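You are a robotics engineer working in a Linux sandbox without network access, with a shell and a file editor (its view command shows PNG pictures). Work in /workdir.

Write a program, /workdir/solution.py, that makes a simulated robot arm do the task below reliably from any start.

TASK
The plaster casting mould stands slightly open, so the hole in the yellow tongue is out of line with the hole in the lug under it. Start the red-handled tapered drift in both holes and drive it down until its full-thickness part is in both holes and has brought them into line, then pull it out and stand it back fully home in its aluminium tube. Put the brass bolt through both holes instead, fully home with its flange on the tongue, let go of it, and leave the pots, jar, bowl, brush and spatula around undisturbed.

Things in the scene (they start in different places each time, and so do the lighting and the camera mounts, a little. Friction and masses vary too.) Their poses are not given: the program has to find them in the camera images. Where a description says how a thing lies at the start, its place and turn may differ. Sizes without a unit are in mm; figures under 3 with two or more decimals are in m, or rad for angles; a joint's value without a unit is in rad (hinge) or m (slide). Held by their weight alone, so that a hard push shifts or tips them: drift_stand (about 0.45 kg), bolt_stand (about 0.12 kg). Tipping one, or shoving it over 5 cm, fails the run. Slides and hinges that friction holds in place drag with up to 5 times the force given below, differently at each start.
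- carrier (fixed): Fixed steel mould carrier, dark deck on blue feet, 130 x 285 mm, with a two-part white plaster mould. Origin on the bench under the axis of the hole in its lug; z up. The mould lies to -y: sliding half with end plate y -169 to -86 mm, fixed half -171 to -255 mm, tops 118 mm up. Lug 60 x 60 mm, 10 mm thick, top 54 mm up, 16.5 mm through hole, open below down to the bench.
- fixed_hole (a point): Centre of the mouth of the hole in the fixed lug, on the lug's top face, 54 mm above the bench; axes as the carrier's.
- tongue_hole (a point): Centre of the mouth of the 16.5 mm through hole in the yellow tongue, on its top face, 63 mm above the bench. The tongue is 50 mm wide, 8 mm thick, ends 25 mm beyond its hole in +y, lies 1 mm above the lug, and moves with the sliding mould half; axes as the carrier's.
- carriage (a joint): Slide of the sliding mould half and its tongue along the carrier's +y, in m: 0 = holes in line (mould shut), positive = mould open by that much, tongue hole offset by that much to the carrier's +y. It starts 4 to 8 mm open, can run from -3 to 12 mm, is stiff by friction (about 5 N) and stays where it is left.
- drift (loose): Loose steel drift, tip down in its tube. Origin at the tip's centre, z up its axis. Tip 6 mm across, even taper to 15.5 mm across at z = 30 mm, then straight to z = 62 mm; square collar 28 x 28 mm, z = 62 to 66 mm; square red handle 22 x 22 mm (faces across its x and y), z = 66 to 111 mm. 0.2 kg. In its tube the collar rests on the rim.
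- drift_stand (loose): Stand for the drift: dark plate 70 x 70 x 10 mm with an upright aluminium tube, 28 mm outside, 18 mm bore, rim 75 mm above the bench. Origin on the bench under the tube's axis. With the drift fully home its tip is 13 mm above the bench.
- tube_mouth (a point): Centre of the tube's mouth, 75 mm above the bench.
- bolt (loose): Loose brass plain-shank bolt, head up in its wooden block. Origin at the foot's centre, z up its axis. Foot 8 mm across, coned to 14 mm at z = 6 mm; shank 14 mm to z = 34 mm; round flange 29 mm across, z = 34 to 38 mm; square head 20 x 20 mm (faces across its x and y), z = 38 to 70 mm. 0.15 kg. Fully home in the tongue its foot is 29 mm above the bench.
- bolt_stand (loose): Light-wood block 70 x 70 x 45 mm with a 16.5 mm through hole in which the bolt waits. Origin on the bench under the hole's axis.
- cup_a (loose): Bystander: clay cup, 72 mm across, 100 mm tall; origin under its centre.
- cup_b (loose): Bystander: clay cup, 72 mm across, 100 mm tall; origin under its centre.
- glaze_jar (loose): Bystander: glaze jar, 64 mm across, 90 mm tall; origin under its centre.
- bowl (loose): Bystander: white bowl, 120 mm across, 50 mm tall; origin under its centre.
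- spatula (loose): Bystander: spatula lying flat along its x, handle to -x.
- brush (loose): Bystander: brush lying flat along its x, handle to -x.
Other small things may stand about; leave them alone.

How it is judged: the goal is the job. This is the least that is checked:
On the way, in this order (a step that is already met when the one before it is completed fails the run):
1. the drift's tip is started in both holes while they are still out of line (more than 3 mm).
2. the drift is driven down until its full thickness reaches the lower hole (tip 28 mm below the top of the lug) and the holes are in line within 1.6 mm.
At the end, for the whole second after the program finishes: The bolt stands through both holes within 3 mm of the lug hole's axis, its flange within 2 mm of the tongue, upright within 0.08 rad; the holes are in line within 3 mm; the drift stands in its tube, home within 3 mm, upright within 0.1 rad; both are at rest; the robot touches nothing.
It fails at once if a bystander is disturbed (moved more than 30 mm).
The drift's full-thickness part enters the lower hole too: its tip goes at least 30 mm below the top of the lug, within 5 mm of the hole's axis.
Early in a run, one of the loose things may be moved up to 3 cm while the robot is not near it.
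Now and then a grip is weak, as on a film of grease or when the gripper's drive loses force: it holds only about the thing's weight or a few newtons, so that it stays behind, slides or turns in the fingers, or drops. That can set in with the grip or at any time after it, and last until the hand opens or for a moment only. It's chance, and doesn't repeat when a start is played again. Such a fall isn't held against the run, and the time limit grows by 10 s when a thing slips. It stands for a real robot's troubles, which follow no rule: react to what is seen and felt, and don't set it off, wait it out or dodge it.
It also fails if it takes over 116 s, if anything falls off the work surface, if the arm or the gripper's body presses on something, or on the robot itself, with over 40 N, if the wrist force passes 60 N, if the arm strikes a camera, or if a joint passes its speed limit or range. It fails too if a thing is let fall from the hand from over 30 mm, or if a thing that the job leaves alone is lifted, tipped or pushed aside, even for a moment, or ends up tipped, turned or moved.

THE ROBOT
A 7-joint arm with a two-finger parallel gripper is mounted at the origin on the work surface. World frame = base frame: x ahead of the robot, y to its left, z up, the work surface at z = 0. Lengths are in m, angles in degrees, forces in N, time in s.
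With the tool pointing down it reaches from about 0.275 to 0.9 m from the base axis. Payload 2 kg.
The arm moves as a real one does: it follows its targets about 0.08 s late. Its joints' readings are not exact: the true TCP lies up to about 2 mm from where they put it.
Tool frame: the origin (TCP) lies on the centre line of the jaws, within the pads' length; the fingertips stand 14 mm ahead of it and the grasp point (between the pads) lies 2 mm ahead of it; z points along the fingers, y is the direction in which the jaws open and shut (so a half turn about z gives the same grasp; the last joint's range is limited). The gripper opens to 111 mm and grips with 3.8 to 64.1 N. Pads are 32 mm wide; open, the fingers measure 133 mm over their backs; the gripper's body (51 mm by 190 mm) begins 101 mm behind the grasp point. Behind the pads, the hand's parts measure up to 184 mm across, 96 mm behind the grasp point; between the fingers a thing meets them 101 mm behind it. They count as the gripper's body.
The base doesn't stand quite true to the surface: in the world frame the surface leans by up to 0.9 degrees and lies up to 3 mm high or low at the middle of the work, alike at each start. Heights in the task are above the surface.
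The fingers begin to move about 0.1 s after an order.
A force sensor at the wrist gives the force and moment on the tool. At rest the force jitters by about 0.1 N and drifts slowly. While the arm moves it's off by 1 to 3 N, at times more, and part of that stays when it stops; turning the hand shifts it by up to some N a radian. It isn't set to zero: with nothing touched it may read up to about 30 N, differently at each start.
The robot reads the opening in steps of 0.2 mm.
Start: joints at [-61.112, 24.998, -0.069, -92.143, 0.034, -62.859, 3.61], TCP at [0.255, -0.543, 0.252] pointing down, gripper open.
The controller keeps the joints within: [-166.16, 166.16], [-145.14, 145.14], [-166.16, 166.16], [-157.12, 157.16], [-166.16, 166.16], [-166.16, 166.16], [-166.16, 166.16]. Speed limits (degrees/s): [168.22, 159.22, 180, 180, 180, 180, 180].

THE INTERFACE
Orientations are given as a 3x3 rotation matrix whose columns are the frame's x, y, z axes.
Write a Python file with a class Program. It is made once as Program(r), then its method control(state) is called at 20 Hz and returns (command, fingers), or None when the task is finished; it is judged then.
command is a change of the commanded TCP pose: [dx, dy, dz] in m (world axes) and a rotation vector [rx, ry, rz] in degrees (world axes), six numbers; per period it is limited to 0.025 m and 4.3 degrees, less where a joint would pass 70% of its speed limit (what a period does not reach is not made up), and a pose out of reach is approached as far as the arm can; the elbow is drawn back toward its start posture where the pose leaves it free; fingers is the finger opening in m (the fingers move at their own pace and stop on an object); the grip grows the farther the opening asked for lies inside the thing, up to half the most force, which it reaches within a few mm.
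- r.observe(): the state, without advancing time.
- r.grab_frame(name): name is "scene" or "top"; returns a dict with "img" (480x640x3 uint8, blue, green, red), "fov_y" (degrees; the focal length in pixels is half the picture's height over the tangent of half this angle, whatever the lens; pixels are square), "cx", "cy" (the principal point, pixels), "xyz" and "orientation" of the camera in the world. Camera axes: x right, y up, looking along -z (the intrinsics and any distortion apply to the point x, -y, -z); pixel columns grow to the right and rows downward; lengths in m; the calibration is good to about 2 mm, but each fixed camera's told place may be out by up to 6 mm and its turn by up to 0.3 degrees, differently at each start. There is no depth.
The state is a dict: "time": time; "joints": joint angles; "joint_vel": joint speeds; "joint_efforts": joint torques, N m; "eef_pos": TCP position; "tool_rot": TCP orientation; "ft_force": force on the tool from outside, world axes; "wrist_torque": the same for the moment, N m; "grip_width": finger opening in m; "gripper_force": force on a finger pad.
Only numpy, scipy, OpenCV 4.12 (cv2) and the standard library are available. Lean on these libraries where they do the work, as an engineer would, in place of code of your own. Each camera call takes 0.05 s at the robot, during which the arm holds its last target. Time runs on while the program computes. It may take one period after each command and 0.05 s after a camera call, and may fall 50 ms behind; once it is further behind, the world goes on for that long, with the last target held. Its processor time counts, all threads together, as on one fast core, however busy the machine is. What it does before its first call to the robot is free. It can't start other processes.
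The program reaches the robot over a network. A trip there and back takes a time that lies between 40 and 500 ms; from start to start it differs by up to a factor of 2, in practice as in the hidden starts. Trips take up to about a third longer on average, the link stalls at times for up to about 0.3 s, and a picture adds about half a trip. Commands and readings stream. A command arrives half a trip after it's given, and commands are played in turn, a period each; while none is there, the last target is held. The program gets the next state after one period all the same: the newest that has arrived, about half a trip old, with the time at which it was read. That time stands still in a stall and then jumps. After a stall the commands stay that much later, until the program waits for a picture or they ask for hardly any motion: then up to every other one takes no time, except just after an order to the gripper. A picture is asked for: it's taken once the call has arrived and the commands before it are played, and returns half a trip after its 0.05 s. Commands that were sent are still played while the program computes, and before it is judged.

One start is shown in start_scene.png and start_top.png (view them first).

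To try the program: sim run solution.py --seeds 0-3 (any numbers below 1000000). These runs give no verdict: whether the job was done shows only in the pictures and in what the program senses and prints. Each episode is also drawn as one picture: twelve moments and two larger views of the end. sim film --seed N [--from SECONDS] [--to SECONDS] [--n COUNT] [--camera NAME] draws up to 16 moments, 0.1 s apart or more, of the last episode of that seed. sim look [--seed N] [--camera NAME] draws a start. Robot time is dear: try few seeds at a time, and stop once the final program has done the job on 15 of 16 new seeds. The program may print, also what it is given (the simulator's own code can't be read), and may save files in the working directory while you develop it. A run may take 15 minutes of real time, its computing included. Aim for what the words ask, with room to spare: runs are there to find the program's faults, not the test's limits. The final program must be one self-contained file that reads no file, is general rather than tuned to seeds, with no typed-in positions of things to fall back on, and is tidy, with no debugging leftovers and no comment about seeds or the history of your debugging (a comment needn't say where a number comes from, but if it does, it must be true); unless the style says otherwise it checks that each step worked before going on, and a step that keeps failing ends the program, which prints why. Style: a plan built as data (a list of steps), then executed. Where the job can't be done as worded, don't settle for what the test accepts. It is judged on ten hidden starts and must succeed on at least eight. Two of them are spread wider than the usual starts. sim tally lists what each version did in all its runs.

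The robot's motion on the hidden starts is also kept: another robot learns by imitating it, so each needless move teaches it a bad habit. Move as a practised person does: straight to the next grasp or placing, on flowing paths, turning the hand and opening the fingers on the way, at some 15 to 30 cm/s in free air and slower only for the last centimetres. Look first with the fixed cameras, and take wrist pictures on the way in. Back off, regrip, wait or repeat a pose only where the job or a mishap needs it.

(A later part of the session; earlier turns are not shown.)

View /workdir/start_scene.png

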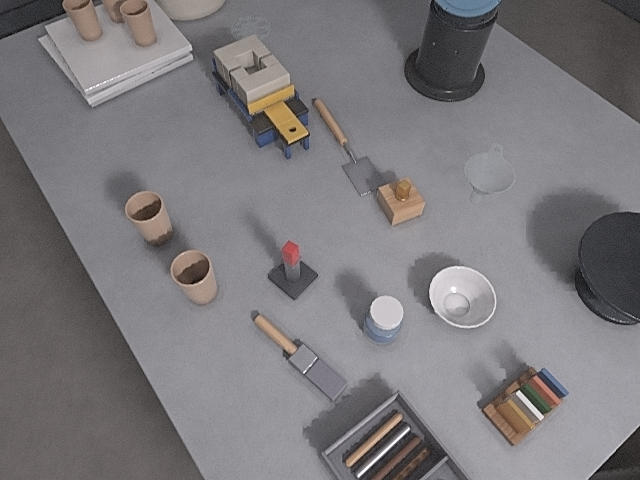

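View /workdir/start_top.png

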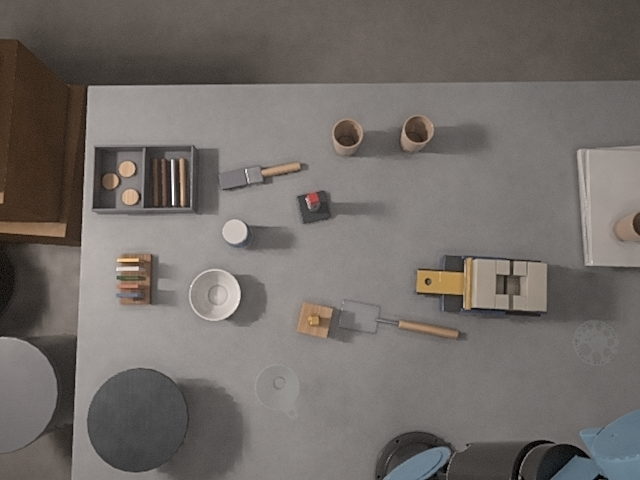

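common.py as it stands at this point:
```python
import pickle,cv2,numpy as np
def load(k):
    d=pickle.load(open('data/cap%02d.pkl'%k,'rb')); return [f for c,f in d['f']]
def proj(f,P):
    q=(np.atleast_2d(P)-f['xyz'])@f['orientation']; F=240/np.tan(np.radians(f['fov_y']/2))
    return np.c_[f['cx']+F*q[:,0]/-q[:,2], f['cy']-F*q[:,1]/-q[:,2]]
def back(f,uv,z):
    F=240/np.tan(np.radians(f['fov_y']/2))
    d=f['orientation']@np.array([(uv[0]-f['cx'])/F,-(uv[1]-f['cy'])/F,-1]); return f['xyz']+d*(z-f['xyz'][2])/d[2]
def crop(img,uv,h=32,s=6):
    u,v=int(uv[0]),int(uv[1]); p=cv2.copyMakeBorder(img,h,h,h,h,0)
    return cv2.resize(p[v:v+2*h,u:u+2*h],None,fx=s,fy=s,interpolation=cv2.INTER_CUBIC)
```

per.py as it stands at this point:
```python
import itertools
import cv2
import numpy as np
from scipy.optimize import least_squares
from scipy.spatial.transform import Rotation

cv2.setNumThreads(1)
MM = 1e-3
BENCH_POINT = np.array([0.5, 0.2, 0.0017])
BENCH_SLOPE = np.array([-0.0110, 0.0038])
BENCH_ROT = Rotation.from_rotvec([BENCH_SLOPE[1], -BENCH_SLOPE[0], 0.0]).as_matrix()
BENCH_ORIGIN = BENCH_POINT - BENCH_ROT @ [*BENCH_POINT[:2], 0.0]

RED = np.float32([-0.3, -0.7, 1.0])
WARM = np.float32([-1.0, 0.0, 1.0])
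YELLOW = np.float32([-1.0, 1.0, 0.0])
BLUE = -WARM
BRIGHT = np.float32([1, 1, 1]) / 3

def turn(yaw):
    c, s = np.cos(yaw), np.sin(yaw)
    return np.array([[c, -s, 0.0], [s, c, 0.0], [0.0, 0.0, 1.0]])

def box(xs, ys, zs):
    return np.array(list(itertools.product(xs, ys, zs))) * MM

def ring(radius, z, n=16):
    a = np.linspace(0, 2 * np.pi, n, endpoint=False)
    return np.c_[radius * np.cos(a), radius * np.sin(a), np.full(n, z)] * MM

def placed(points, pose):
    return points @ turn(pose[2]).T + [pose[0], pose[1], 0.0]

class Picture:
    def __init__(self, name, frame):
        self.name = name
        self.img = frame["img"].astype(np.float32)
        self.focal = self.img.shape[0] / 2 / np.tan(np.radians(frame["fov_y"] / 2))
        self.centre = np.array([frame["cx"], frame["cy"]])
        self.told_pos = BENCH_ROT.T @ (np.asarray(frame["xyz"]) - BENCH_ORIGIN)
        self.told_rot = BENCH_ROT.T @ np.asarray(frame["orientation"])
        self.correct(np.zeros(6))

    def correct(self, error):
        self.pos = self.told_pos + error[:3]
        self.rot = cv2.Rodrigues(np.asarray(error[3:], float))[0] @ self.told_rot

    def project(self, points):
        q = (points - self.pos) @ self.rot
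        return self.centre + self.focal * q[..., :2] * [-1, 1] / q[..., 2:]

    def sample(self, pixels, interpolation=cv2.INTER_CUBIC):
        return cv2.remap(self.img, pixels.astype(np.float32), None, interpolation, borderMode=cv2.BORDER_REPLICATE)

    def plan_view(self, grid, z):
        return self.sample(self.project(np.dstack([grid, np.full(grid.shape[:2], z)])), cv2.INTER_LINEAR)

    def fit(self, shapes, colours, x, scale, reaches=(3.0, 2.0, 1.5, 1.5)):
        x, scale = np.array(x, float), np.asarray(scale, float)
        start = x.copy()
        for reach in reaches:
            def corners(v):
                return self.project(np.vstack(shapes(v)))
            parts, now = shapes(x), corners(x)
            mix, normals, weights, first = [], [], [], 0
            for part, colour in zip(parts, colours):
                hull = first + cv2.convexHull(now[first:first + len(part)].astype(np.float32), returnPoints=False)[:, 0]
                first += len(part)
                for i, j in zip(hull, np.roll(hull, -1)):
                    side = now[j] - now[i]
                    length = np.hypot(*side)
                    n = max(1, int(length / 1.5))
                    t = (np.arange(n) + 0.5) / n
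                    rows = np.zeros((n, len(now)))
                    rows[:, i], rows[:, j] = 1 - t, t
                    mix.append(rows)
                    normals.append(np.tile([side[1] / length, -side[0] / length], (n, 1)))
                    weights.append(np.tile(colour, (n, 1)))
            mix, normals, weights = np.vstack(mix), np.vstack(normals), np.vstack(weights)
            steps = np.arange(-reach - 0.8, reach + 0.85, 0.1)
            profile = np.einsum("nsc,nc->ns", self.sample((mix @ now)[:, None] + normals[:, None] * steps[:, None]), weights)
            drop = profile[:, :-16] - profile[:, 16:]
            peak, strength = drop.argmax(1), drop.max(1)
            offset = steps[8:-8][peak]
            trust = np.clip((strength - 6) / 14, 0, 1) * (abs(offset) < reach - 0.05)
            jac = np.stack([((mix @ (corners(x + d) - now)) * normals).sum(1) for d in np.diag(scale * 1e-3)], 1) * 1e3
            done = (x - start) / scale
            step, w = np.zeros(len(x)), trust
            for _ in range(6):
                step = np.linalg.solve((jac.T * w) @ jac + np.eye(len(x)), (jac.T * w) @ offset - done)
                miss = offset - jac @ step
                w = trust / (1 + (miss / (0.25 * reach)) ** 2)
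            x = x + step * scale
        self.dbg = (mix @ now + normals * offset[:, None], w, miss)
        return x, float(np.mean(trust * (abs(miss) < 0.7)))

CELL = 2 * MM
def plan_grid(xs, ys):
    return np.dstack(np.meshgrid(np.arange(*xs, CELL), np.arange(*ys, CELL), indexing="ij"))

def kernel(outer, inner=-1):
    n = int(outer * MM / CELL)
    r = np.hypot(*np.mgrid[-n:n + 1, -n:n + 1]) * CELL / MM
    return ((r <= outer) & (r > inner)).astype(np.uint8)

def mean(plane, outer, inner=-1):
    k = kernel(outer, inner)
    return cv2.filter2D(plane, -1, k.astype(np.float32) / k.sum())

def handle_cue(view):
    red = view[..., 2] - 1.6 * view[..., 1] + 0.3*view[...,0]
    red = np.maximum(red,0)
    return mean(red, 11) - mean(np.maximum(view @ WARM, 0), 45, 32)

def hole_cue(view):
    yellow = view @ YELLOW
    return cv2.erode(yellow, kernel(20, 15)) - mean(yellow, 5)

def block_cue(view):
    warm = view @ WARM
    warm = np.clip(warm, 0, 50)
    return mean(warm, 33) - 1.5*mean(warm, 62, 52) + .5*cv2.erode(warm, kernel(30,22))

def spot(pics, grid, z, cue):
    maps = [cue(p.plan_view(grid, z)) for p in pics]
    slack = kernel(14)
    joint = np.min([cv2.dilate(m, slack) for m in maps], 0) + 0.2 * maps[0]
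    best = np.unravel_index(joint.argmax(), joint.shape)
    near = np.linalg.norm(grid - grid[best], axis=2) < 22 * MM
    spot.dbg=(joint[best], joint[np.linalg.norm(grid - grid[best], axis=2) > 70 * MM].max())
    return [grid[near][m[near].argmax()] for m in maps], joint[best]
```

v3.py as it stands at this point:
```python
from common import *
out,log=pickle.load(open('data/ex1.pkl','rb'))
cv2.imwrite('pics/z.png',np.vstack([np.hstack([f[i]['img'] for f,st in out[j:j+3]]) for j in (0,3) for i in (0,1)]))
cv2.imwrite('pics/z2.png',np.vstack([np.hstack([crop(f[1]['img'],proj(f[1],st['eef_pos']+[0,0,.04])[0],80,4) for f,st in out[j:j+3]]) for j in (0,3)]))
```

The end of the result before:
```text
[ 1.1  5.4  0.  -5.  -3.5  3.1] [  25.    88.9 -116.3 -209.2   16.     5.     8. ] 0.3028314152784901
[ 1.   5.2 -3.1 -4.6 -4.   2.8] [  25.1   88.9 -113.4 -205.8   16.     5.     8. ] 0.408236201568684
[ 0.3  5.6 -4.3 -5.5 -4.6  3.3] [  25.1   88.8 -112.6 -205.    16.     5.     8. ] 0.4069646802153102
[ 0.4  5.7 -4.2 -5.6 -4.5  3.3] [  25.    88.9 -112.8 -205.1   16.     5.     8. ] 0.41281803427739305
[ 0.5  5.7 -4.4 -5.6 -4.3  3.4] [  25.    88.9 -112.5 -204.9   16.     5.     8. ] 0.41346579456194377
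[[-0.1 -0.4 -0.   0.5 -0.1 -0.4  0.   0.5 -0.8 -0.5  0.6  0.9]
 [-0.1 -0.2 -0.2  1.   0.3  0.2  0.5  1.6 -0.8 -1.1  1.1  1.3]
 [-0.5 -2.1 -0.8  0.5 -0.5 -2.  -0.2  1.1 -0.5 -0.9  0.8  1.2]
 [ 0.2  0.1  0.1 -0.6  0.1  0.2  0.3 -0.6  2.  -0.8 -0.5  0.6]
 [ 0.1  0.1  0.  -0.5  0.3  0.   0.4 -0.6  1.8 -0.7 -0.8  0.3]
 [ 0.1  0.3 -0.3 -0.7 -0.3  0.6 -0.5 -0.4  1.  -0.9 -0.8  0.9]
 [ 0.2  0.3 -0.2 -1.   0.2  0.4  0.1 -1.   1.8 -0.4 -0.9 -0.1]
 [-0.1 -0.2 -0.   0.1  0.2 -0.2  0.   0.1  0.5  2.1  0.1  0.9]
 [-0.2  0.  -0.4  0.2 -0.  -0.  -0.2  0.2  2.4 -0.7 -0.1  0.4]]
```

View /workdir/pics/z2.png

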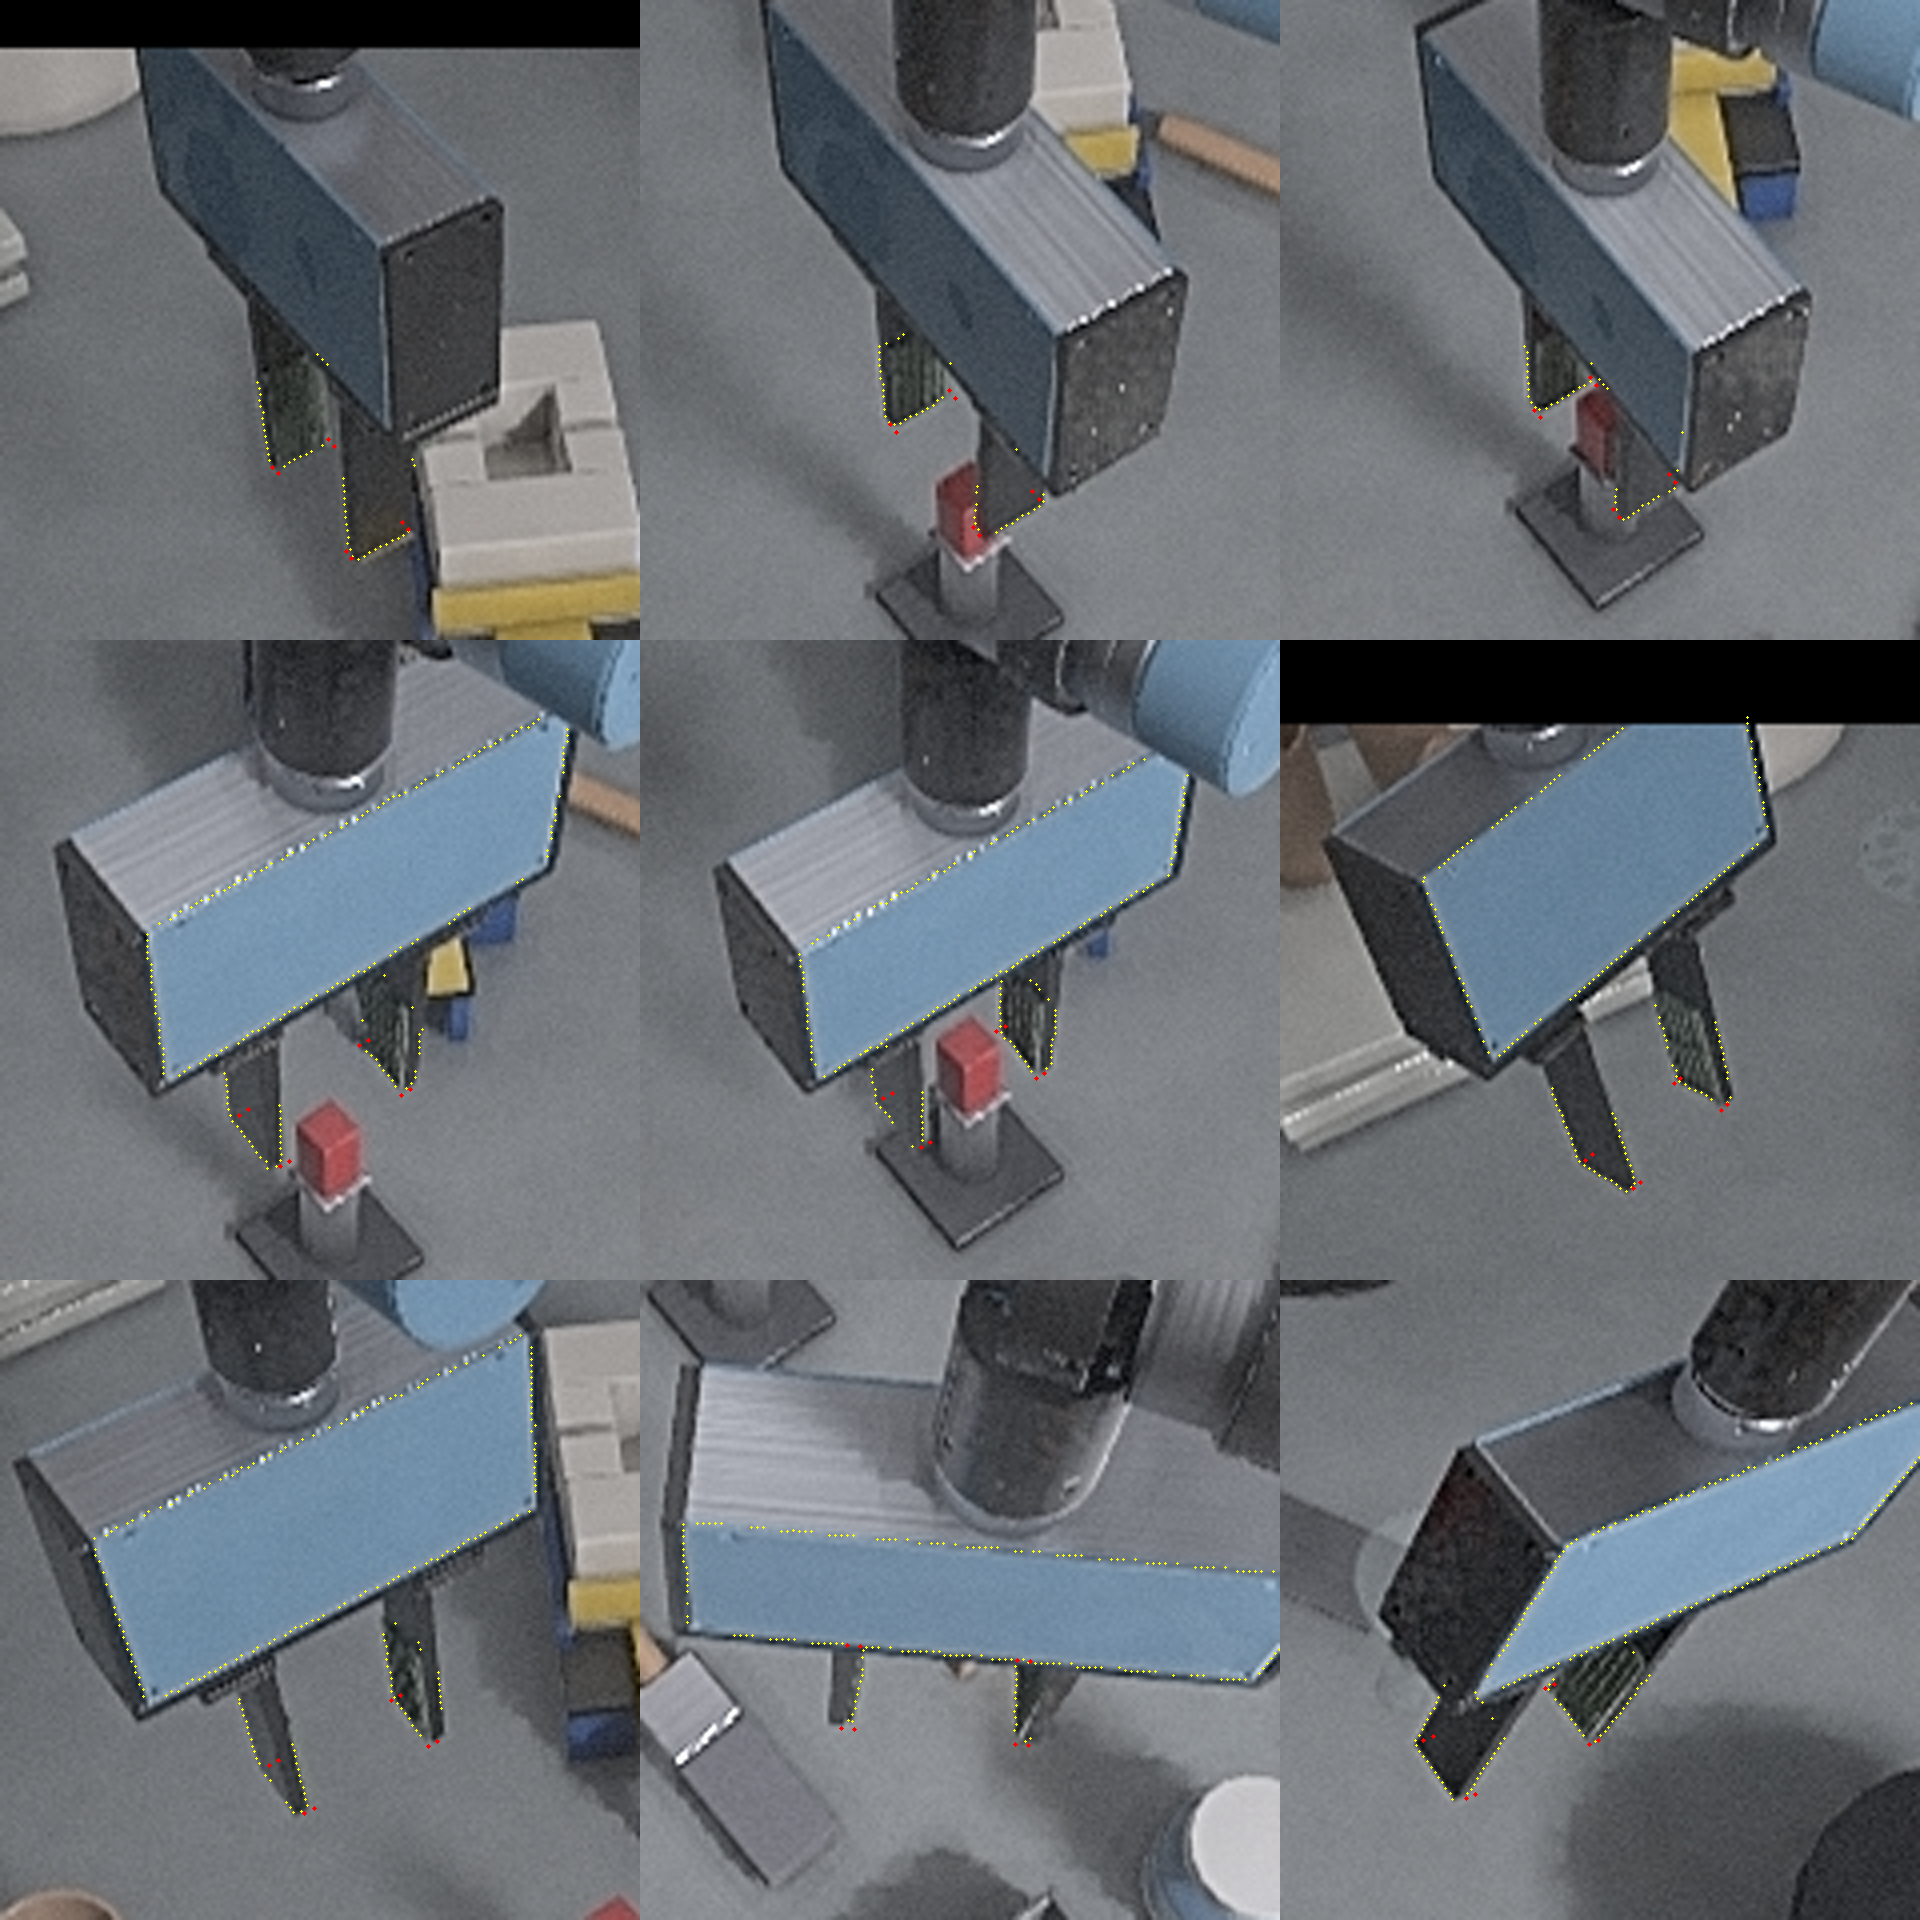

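```bash
cd /workdir; python3 - <<'E'
s=open('per.py').read()
s=s.replace("trust = np.clip((strength - 6) / 14, 0, 1) * (abs(offset) < reach - 0.05)","trust = np.clip(strength / max(np.quantile(strength, 0.7), 10) * 2 - 0.5, 0, 1) * (abs(offset) < reach - 0.05)")
s+='''
def square_turn(pics, spots, half, z0, z1):
    """Turn of an upright square prism (modulo a quarter turn) whose visible edges show most strongly."""
    yaws = np.radians(np.arange(-45, 45, 3.0))
    t = np.linspace(-0.7, 0.7, 5)
    top = np.c_[np.full(5, half), t * half, np.full(5, z1)] * MM
    post = np.c_[np.full(5, half), np.full(5, half), (z0 + z1) / 2 + t * (z1 - z0) / 2] * MM
    turns = np.array([[turn(yaw + k * np.pi / 2).T for k in range(4)] for yaw in yaws])
    shifts = np.array(list(itertools.product((-0.7, 0, 0.7), repeat=2)))
    total = np.zeros(len(yaws))
    for pic, xy in zip(pics, spots):
        lines = pic.project(np.concatenate([top @ turns, post @ turns], 1) + [*xy, 0.0])
        along = lines[:, :, -1] - lines[:, :, 0]
        length = np.linalg.norm(along, axis=2)
        normal = (along[..., ::-1] * [1, -1] / length[..., None])[:, :, None]
        hidden = (post[0] @ turns)[..., :2] @ (pic.pos[:2] - xy)
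        length[:, 4:] *= hidden > hidden.min(1, keepdims=True)
        scores = []
        for shift in shifts:
            a, b = (pic.sample((lines + shift + s * normal).reshape(-1, 5, 2)) for s in (-0.7, 0.7))
            contrast = np.linalg.norm(np.median(a - b, 1), axis=1).reshape(length.shape)
            scores.append((np.sqrt(contrast) * length).sum(1) / length.sum(1))
        total += np.max(scores, 0)
    square_turn.dbg=total
    return yaws[total.argmax()]

def mould_opening(pic, pose):
    ys = np.arange(-275, -160, 0.25)
    g = np.dstack(np.meshgrid([-48,-44,-40,-36, -32,-28,28,32, 36,40,44, 48], ys)) * MM
    line = (pic.sample(pic.project(placed(np.dstack([g, np.full(g.shape[:2], 0.118)]), pose))) @ BRIGHT).mean(1)
    rise = line[8:] - line[:-8]; y = ys[4:-4]
    far, near = (y[m][rise[m].argmax()] for m in ((y > -268) & (y < -253), (y > -175) & (y < -164)))
    return far, near, near - far - 86
'''
open('per.py','w').write(s)
E
cat > t3.py <<'E'
from per import *
from common import load,crop
import time
G=plan_grid((.22,.85),(-.3,.62))
rows=[];RES=[]
HANDLE=box((-11,11),(-11,11),(79,124)); BLOCK=box((-35,35),(-35,35),(0,45)); HEAD=box((-10,10),(-10,10),(49,81))
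for k in range(12):
    fr=load(k); pics=[Picture(n,f) for n,f in zip(('top','scene'),fr)]; top,scene=pics
    D,H,B=[spot(pics,G,z,cue)[0] for z,cue in ((.11,handle_cue),(.063,hole_cue),(.04,block_cue))]
    t0=time.time()
    a=np.radians(np.arange(0,360,3)); strip=box((-20,0,20),(-30,-45,-60,-72),(63,))
    sc=(top.sample(top.project(np.array([placed(strip,[*H[0],y]) for y in a])))@YELLOW).mean(1)
    C=YELLOW*.5+np.float32([0,.25,.25])
    h=[top.fit(lambda v:[placed(box((-25,25),(-60,25),(63,)),v),placed(ring(8.25,63),v)],[C,-C],[*H[0],a[sc.argmax()]],[.01,.01,.3])]
    yaw=h[0][0][2]
    h.append(scene.fit(lambda v:[placed(box((-25,25),(-60,25),(63,)),v),placed(ring(8.25,63),v)],[C,-C],[*H[1],yaw],[.01,.01,.01]))
    h2=scene.fit(lambda v:[placed(ring(8.25,63),v)],[-C],[*H[1],yaw],[.01,.01,.01])
    d=[max((p.fit(lambda v:[placed(HANDLE,v)],[RED],[*xy,y],[.01,.01,.5]) for y in(-.4,.4)),key=lambda r:r[1]) for p,xy in zip(pics,D)]
    dy=square_turn(pics,[x[0][:2] for x in d],11,79,124)
    b0=max((top.fit(lambda v:[placed(BLOCK,v)],[WARM],[*B[0],y],[.01,.01,.5],(5,3,2,1.5)) for y in(-.5,0,.5)),key=lambda r:r[1])
    b=[b0,scene.fit(lambda v:[placed(BLOCK,v)],[WARM],[*B[1],b0[0][2]],[.01,.01,.02],(5,3,2,1.5))]
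    by=square_turn(pics,[x[0][:2] for x in b],10,49,81)
    t1=time.time()-t0
    pts=[(i,j,z,p.project(np.r_[o[i][0][:2],z])) for j,(o,z) in enumerate(((d,.1),(h,.063),(b,.03))) for i,p in enumerate(pics)]
    print(k,'q',np.round([x[1] for x in d+h+b],2),'dyaw',np.degrees([d[0][0][2],d[1][0][2],dy]).round(),'byaw',round(np.degrees(by)),'hole',((h2[0]-h[1][0])[:2]*1e3).round(1),'c',np.ravel([mould_opening(p,x[0]) for p,x in zip(pics,h)]),round(t1,2))
    r=[]
    for p,dd,bb in zip(pics,d,b):
        for S,ps in((HANDLE,[*dd[0][:2],dy]),(HEAD,[*bb[0][:2],by])):
            uv=p.project(placed(S,ps)); c=uv.mean(0).astype(int); im=crop(p.img.astype(np.uint8),c,16,7)
            for u in uv: q=(u-c+16.5)*7-.5; cv2.circle(im,(int(q[0]),int(q[1])),2,(0,255,0),-1)
            r.append(im)
    rows.append(np.hstack(r))
    def res(x):
        for i,p in enumerate(pics): p.correct(x[6*i:6*i+6])
        return np.r_[x[:12]/np.tile([.0035]*3+[.003]*3,2),np.concatenate([(pics[i].project(np.r_[x[12+2*j:14+2*j],z])-uv)/.25 for i,j,z,uv in pts])]
    s=least_squares(res,np.r_[np.zeros(12),D[0],H[0],B[0]],x_scale=.001); RES.append(s.fun)
    p.correct(s.x[6:12])
np.set_printoptions(linewidth=200,suppress=True)
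print(np.round(RES,1)); print(np.mean(RES,0).round(1))
cv2.imwrite('pics/z.png',np.hstack([np.vstack(rows[:6]),np.vstack(rows[6:])]))
E
python3 t3.py
```

View /workdir/pics/z.png

```text
0 q [0.69 0.5  0.73 0.69 0.81 0.79] dyaw [ 2. 14.  3.] byaw -12 hole [-2.8 -4. ] c [-253.25 -168.25   -1.   -257.75 -174.5    -2.75] 0.04
1 q [0.69 0.54 0.71 0.7  0.92 0.78] dyaw [  2. -15.  -3.] byaw 27 hole [-2.3 -5. ] c [-253.25 -169.     -1.75 -253.25 -171.25   -4.  ] 0.04
2 q [0.55 0.52 0.75 0.48 0.88 0.8 ] dyaw [ 14. -17.   0.] byaw -18 hole [-2.3 -1.9] c [-258.5  -169.      3.5  -259.5  -167.25    6.25] 0.04
3 q [0.7  0.78 0.74 0.68 0.81 0.88] dyaw [40. 37. 33.] byaw 42 hole [-2.6 -6.2] c [-267.75 -167.75   14.   -258.25 -174.75   -2.5 ] 0.04
4 q [0.68 0.74 0.73 0.57 0.8  0.89] dyaw [ 0. 32. 18.] byaw 33 hole [-0.9 -5. ] c [-264.25 -169.5     8.75 -253.25 -172.75   -5.5 ] 0.04
5 q [0.86 0.61 0.77 0.73 0.83 0.93] dyaw [-23. -32. -18.] byaw -15 hole [-1.6 -5.9] c [-258.25 -168.25    4.   -254.75 -174.25   -5.5 ] 0.04
6 q [0.65 0.79 0.74 0.72 0.99 0.78] dyaw [27. 33. 27.] byaw -18 hole [-1.6 -4.9] c [-264.75 -168.75   10.   -253.75 -173.25   -5.5 ] 0.04
7 q [0.92 0.55 0.74 0.72 0.93 0.69] dyaw [-14. -29. -15.] byaw -39 hole [ 0.3 -3. ] c [-253.25 -169.25   -2.   -254.   -171.     -3.  ] 0.04
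8 q [0.66 0.54 0.74 0.68 0.88 0.63] dyaw [-9. -6. -6.] byaw -12 hole [-1.  -5.5] c [-253.25 -169.25   -2.   -257.25 -174.     -2.75] 0.04
9 q [0.69 0.52 0.67 0.48 0.83 0.66] dyaw [-12. -31. -18.] byaw 3 hole [-3.1 -4.4] c [-253.25 -169.     -1.75 -253.25 -170.25   -3.  ] 0.04
10 q [0.78 0.72 0.75 0.69 0.93 0.94] dyaw [18. 37. 21.] byaw 6 hole [-3.3 -7.1] c [-264.75 -168.75   10.   -255.75 -174.75   -5.  ] 0.04
11 q [0.77 0.64 0.84 0.71 0.83 0.95] dyaw [ 4. 17.  9.] byaw 0 hole [-2.1 -4.9] c [-253.25 -168.5    -1.25 -254.25 -173.     -4.75] 0.04
[[-1.  -0.7 -1.4 -0.6  1.5  0.2  1.   0.7  1.4 -1.2  0.3 -0.2  1.5  0.1  0.7  1.3 -1.6 -0.9 -0.2 -2.1  0.2  1.  -0.6  0.6]
 [-0.7 -0.1 -1.4 -0.1  1.2  0.6  0.7  0.1  2.1 -2.  -0.1 -0.4  1.3 -0.3  0.8  0.7 -2.6 -1.  -0.7 -2.8  1.3  1.5 -0.3  1.8]
 [ 0.7 -0.8 -0.3 -0.8 -0.7  1.1 -0.7  0.8  0.6 -0.8 -0.3 -1.6  1.2 -0.2  0.7  0.7 -1.3 -0.9 -0.1 -1.5  0.2  0.9 -0.5  0.7]
 [ 0.1  0.1 -0.1 -0.4  0.2  2.3 -0.1 -0.1  0.6 -1.1 -0.3 -2.3 -0.6 -0.1 -0.2 -0.4 -0.6 -1.4  0.6 -1.4  1.2  1.5 -0.3  1.7]
 [-0.5  0.  -1.1  0.   0.3 -0.3  0.5 -0.   1.4 -1.2  1.1  0.5  0.1  1.4 -0.9  0.9 -0.9 -1.1  0.3 -1.6  0.8 -0.2  0.6  0.5]
 [-0.1 -0.3 -0.6 -0.6 -0.2  2.5  0.1  0.3  0.6 -1.3 -0.7 -2.6  0.5  1.3 -0.7  1.1 -1.4 -1.4  0.3 -1.9  0.9  0.   0.4  0.6]
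 [-0.4  0.1 -0.7  0.3  0.3  1.3  0.4 -0.1  0.6 -1.3 -0.3 -1.1  1.1  1.1 -0.1  1.5 -1.  -0.8 -0.  -1.3 -0.2 -0.3  0.1 -0.3]
 [ 0.1 -0.1 -0.6 -0.1 -0.1  0.1 -0.1  0.1  1.1 -0.7  0.4 -0.2  0.2  0.1  0.   0.3 -1.  -0.3 -0.4 -1.   0.8  0.1  0.4  0.6]
 [ 0.4 -0.2 -0.6  0.2 -0.3  0.7 -0.4  0.2  0.9 -1.5  0.1 -0.9  1.2  0.2  0.5  1.  -0.8 -0.4 -0.1 -1.  -0.5  0.2 -0.4 -0.2]
 [-1.1 -0.3 -1.6 -0.5  1.3  1.1  1.1  0.3  1.9 -1.5  0.3 -0.9  0.4  1.4 -0.8  1.  -1.1 -1.8  0.8 -2.1  0.8  0.6 -0.1  0.9]
 [-0.1 -0.6 -1.2 -0.6 -0.1  1.4  0.1  0.6  1.3 -1.6  0.4 -1.6  0.7  1.5 -0.7  1.4 -1.  -1.2  0.4 -1.8  0.4 -0.2  0.3  0.1]
 [ 0.1  0.3 -0.   0.  -0.2  1.4 -0.1 -0.3  0.4 -1.1 -0.4 -1.4  0.2  0.8 -0.4  0.6 -1.8 -1.5  0.1 -2.3  1.6  0.7  0.3  1.5]]
[-0.2 -0.2 -0.8 -0.3  0.3  1.   0.2  0.2  1.1 -1.3  0.  -1.1  0.7  0.6 -0.1  0.8 -1.3 -1.1  0.1 -1.7  0.6  0.5 -0.   0.7]
```

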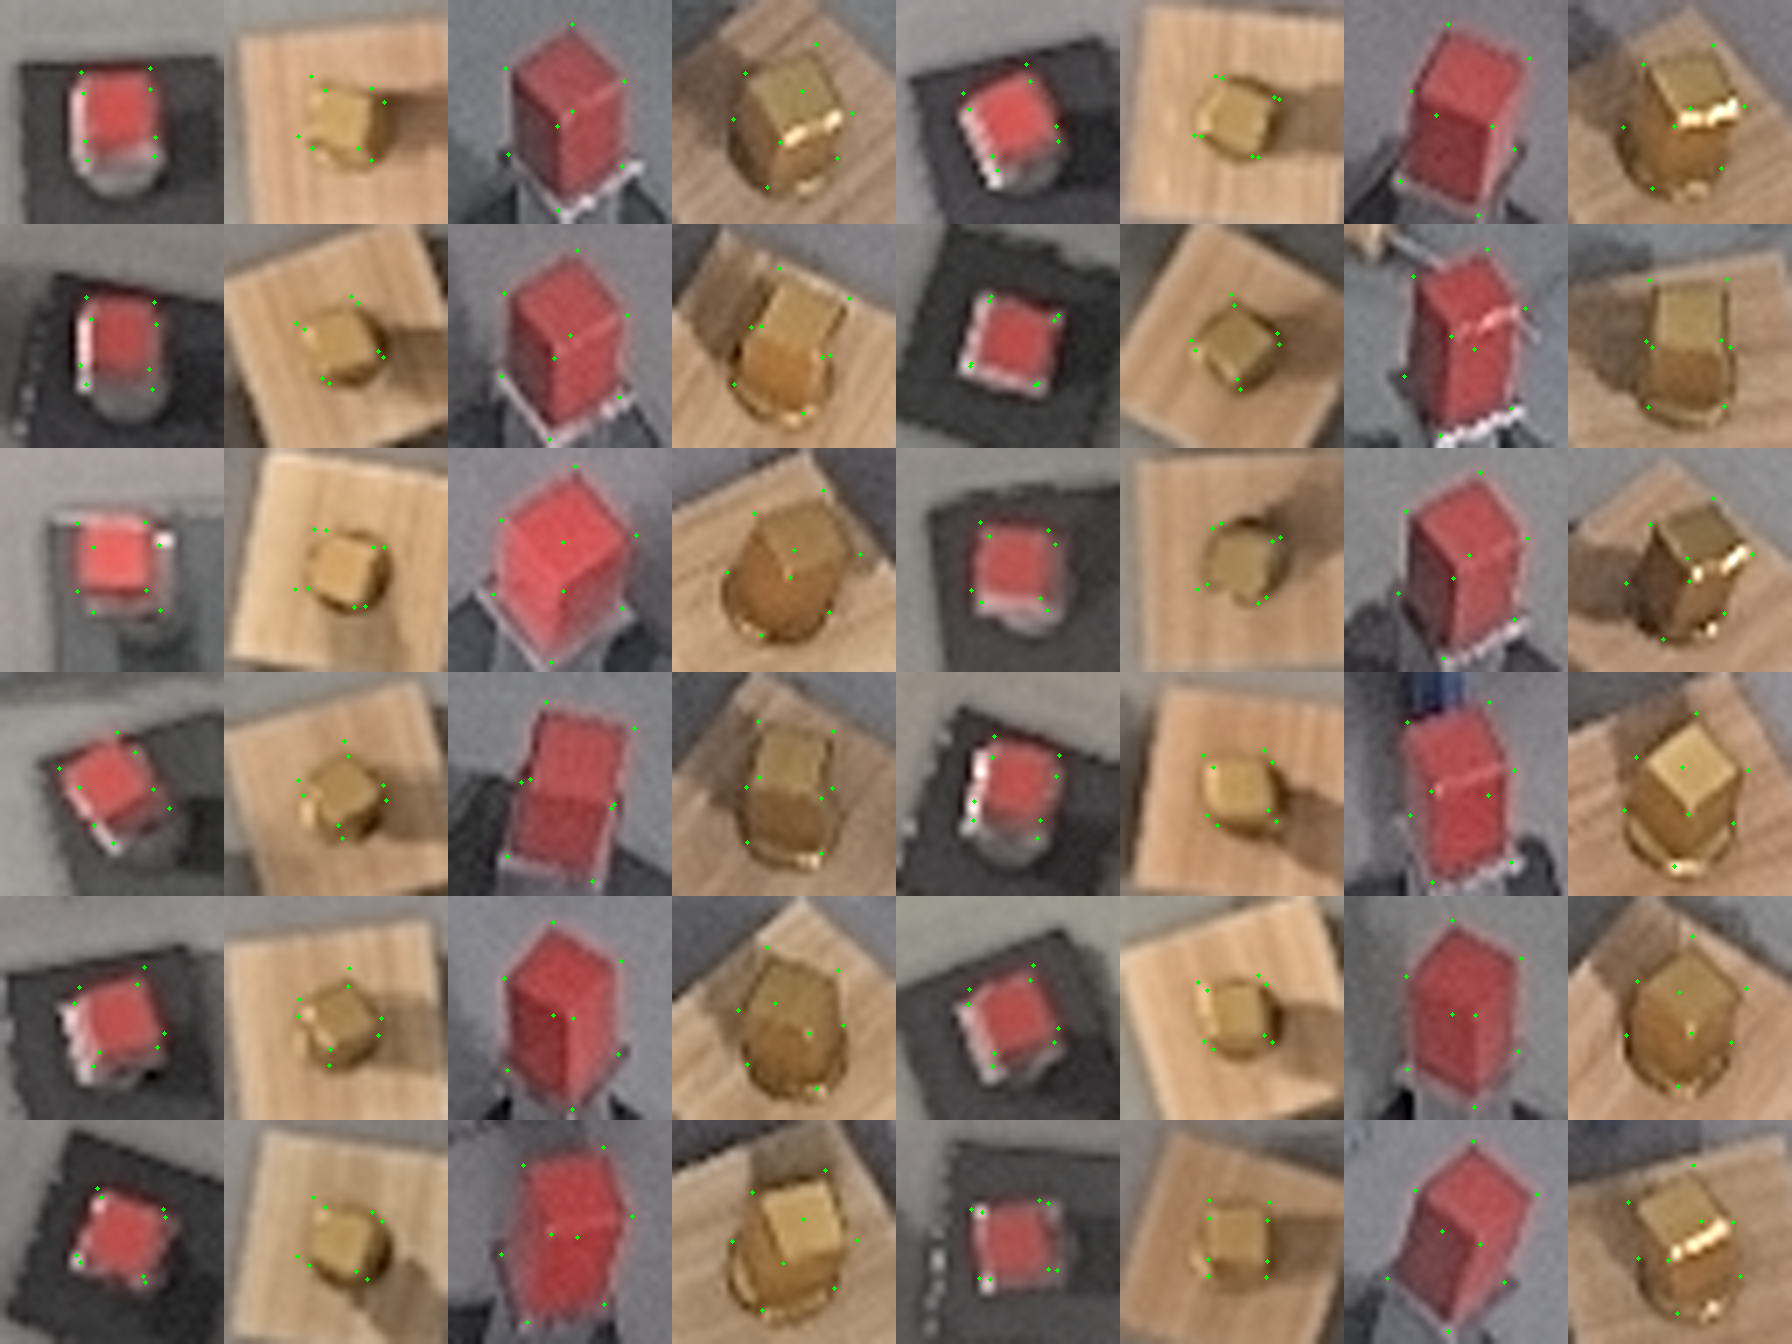

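```bash
cd /workdir; sed -i 's/(y > -268) \& (y < -253)/(y > -260) \& (y < -245)/; s/near - far - 86/near - far - 78/' per.py; sed -i 's/box((-25,25),(-60,25),(63,))/box((-25,25),(-60,25),(55,63))/' t3.py
python3 - <<'E'
s=open('/workdir/t3.py').read()
s=s.replace("    r=[]\n","""    lu=lambda p,S,c,ps:(p.project(np.r_[p.fit(lambda v:[placed(S,v)],[c],ps,[.01,.01,.001])[0][:2],.06])-p.project(np.r_[ps[:2],.06])).round(2)
    print('      hole luma/chroma',[(lu(p,ring(8.25,63),-BRIGHT,x[0]).tolist(),lu(p,ring(8.25,63),-YELLOW,x[0]).tolist()) for p,x in zip(pics,h)],'block luma',lu(top,BLOCK,BRIGHT,b[0][0]))
    r=[]
""")
open('/workdir/t3.py','w').write(s)
E
python3 t3.py
```

```text
0 q [0.69 0.5  0.73 0.77 0.81 0.79] dyaw [ 2. 14.  3.] byaw -12 hole [0.1 0.4] c [-252.   -168.25    5.75 -252.5  -169.25    5.25] 0.04
      hole luma/chroma [([0.03, 0.17], [0.45, 0.44]), ([-0.02, 0.08], [0.15, 0.39])] block luma [-0.6  -1.52]
1 q [0.69 0.54 0.7  0.78 0.92 0.78] dyaw [  2. -15.  -3.] byaw 27 hole [ 0.2 -0.5] c [-252.25 -168.75    5.5  -247.25 -166.25    3.  ] 0.04
      hole luma/chroma [([-0.06, 0.04], [0.36, -0.01]), ([-0.24, -0.1], [-0.2, -0.29])] block luma [-0.16 -0.38]
2 q [0.55 0.52 0.75 0.73 0.88 0.8 ] dyaw [ 14. -17.   0.] byaw -18 hole [-0.4  1.9] c [-248.5  -168.25    2.25 -245.25 -164.75    2.5 ] 0.04
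      hole luma/chroma [([-0.06, 0.19], [-0.31, 1.11]), ([0.75, 0.61], [0.61, 0.35])] block luma [ 0.18 -0.04]
3 q [0.7  0.78 0.74 0.76 0.81 0.88] dyaw [40. 37. 33.] byaw 42 hole [-0.2 -0.1] c [-249.75 -167.75    4.   -251.5  -169.25    4.25] 0.04
      hole luma/chroma [([-0.07, 0.22], [0.16, 0.3]), ([0.08, -0.12], [-0.17, -0.02])] block luma [-0.58 -1.68]
4 q [0.68 0.74 0.76 0.56 0.8  0.89] dyaw [ 0. 32. 18.] byaw 33 hole [ 0.5 -0.2] c [-249.5  -169.25    2.25 -247.75 -168.      1.75] 0.04
      hole luma/chroma [([-0.24, 0.03], [-0.07, -0.02]), ([-0.29, 0.13], [-0.36, -0.2])] block luma [-0.25 -1.79]
5 q [0.86 0.61 0.74 0.76 0.83 0.93] dyaw [-23. -32. -18.] byaw -15 hole [-0.2 -0.8] c [-247.75 -167.5     2.25 -249.25 -169.      2.25] 0.04
      hole luma/chroma [([-0.47, 0.09], [0.35, -0.28]), ([-0.18, -0.2], [0.37, 2.35])] block luma [-0.65 -0.06]
6 q [0.65 0.79 0.74 0.77 0.99 0.78] dyaw [27. 33. 27.] byaw -18 hole [ 0.1 -0.1] c [-250.   -168.5     3.5  -248.75 -168.      2.75] 0.04
      hole luma/chroma [([-0.09, 0.16], [-0.27, -0.21]), ([-0.04, -0.06], [-0.16, -0.11])] block luma [-0.06  0.08]
7 q [0.92 0.55 0.73 0.54 0.93 0.69] dyaw [-14. -29. -15.] byaw -39 hole [0.3 0.2] c [-252.25 -168.75    5.5  -251.   -168.      5.  ] 0.04
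      hole luma/chroma [([-0.03, -0.0], [0.51, -0.17]), ([0.02, 0.17], [-0.84, 0.34])] block luma [-0.12  0.33]
8 q [0.66 0.54 0.75 0.75 0.88 0.63] dyaw [-9. -6. -6.] byaw -12 hole [0.1 0.3] c [-252.5  -168.75    5.75 -251.75 -168.5     5.25] 0.04
      hole luma/chroma [([-0.12, 0.16], [-0.03, 0.04]), ([-0.03, -0.03], [0.19, 0.59])] block luma [0.03 0.17]
9 q [0.69 0.52 0.69 0.74 0.83 0.66] dyaw [-12. -31. -18.] byaw 3 hole [-0.   0.2] c [-251.25 -168.25    5.   -248.75 -166.75    4.  ] 0.04
      hole luma/chroma [([-0.15, 0.05], [-0.05, 0.14]), ([-0.04, 0.15], [0.29, -0.86])] block luma [ 0.39 -0.99]
10 q [0.78 0.72 0.74 0.73 0.93 0.94] dyaw [18. 37. 21.] byaw 6 hole [-0.4 -1. ] c [-249.  -168.     3.  -249.  -168.5    2.5] 0.04
      hole luma/chroma [([-0.24, 0.01], [-0.06, 0.04]), ([-0.09, -0.27], [-0.37, -0.53])] block luma [-0.22 -0.51]
11 q [0.77 0.64 0.82 0.77 0.83 0.95] dyaw [ 4. 17.  9.] byaw 0 hole [-0.4 -0.4] c [-251.   -168.5     4.5  -249.5  -168.25    3.25] 0.04
      hole luma/chroma [([0.09, 0.2], [0.52, 0.2]), ([0.07, -0.21], [0.35, 0.42])] block luma [-0.29  0.41]
[[-0.8 -0.3 -0.5 -0.5  1.2  0.3  0.8  0.3  0.4 -0.2 -0.5 -0.1  0.1 -0.4  0.3 -0.2 -0.4 -0.  -0.2 -0.4  0.4  0.6 -0.2  0.5]
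 [-0.5  0.3 -0.5  0.1  0.8  0.3  0.5 -0.3  0.9 -0.7 -0.4 -0.   0.1 -0.5  0.3 -0.2 -1.   0.1 -0.6 -0.8  0.9  0.6  0.1  1. ]
 [ 0.7 -0.6  0.  -0.7 -0.7  0.1 -0.7  0.6  0.2  0.3  0.  -0.5  0.  -0.6  0.4 -0.3 -0.3  0.2 -0.3 -0.2  0.4  0.3 -0.   0.4]
 [ 0.1  0.3  0.5 -0.  -0.1  1.3 -0.1 -0.3 -0.5 -0.1 -0.3 -1.3 -0.4 -0.2 -0.1 -0.3  0.1 -0.9  0.6 -0.5  0.3  1.  -0.5  0.8]
 [-0.3  0.4 -0.3  0.2  0.2  0.4  0.3 -0.4  0.6 -0.4  0.4 -0.2 -0.9  1.  -1.1 -0.1  0.3 -0.8  0.8 -0.3  0.6 -0.1  0.3  0.4]
 [ 0.  -0.2 -0.  -0.4 -0.1  1.4 -0.   0.2  0.  -0.5 -0.3 -1.5 -0.   0.4 -0.3  0.2 -0.4 -0.9  0.4 -0.8  0.5  0.4 -0.1  0.5]
 [-0.4  0.3 -0.2  0.3  0.3  0.   0.4 -0.3  0.1 -0.2  0.2  0.2  0.1  0.7 -0.4  0.5 -0.  -0.2  0.1 -0.1 -0.1 -0.5  0.3 -0.5]
 [ 0.2  0.1 -0.1 -0.1 -0.1  0.  -0.2 -0.1  0.5 -0.2  0.4 -0.1 -0.5 -0.2 -0.2 -0.5  0.2 -0.3  0.3  0.   0.3  0.5 -0.1  0.5]
 [ 0.4  0.1 -0.1  0.2 -0.4 -0.1 -0.4 -0.1  0.4 -0.4  0.4 -0.   0.3  0.1  0.1  0.3 -0.1 -0.1  0.  -0.2 -0.2 -0.1 -0.1 -0.2]
 [-0.9  0.1 -0.7 -0.3  1.1  0.6  0.9 -0.1  1.  -0.4 -0.3 -0.3 -1.   0.6 -0.9 -0.5  0.2 -0.6  0.6 -0.2  0.8  0.2  0.2  0.7]
 [ 0.1 -0.1 -0.3 -0.4 -0.2  0.5 -0.1  0.1  0.6 -0.2  0.3 -0.6 -0.4  0.7 -0.7  0.  -0.  -0.5  0.4 -0.3  0.5 -0.2  0.4  0.3]
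 [ 0.1  0.3  0.1  0.3 -0.2  0.5 -0.1 -0.3 -0.  -0.4 -0.1 -0.5  0.1  0.2 -0.1  0.2 -0.1 -0.4  0.2 -0.3 -0.1  0.2 -0.2  0. ]]
[-0.1  0.  -0.2 -0.1  0.1  0.5  0.1 -0.   0.3 -0.3 -0.  -0.4 -0.2  0.2 -0.2 -0.1 -0.1 -0.4  0.2 -0.3  0.3  0.2  0.   0.4]
```

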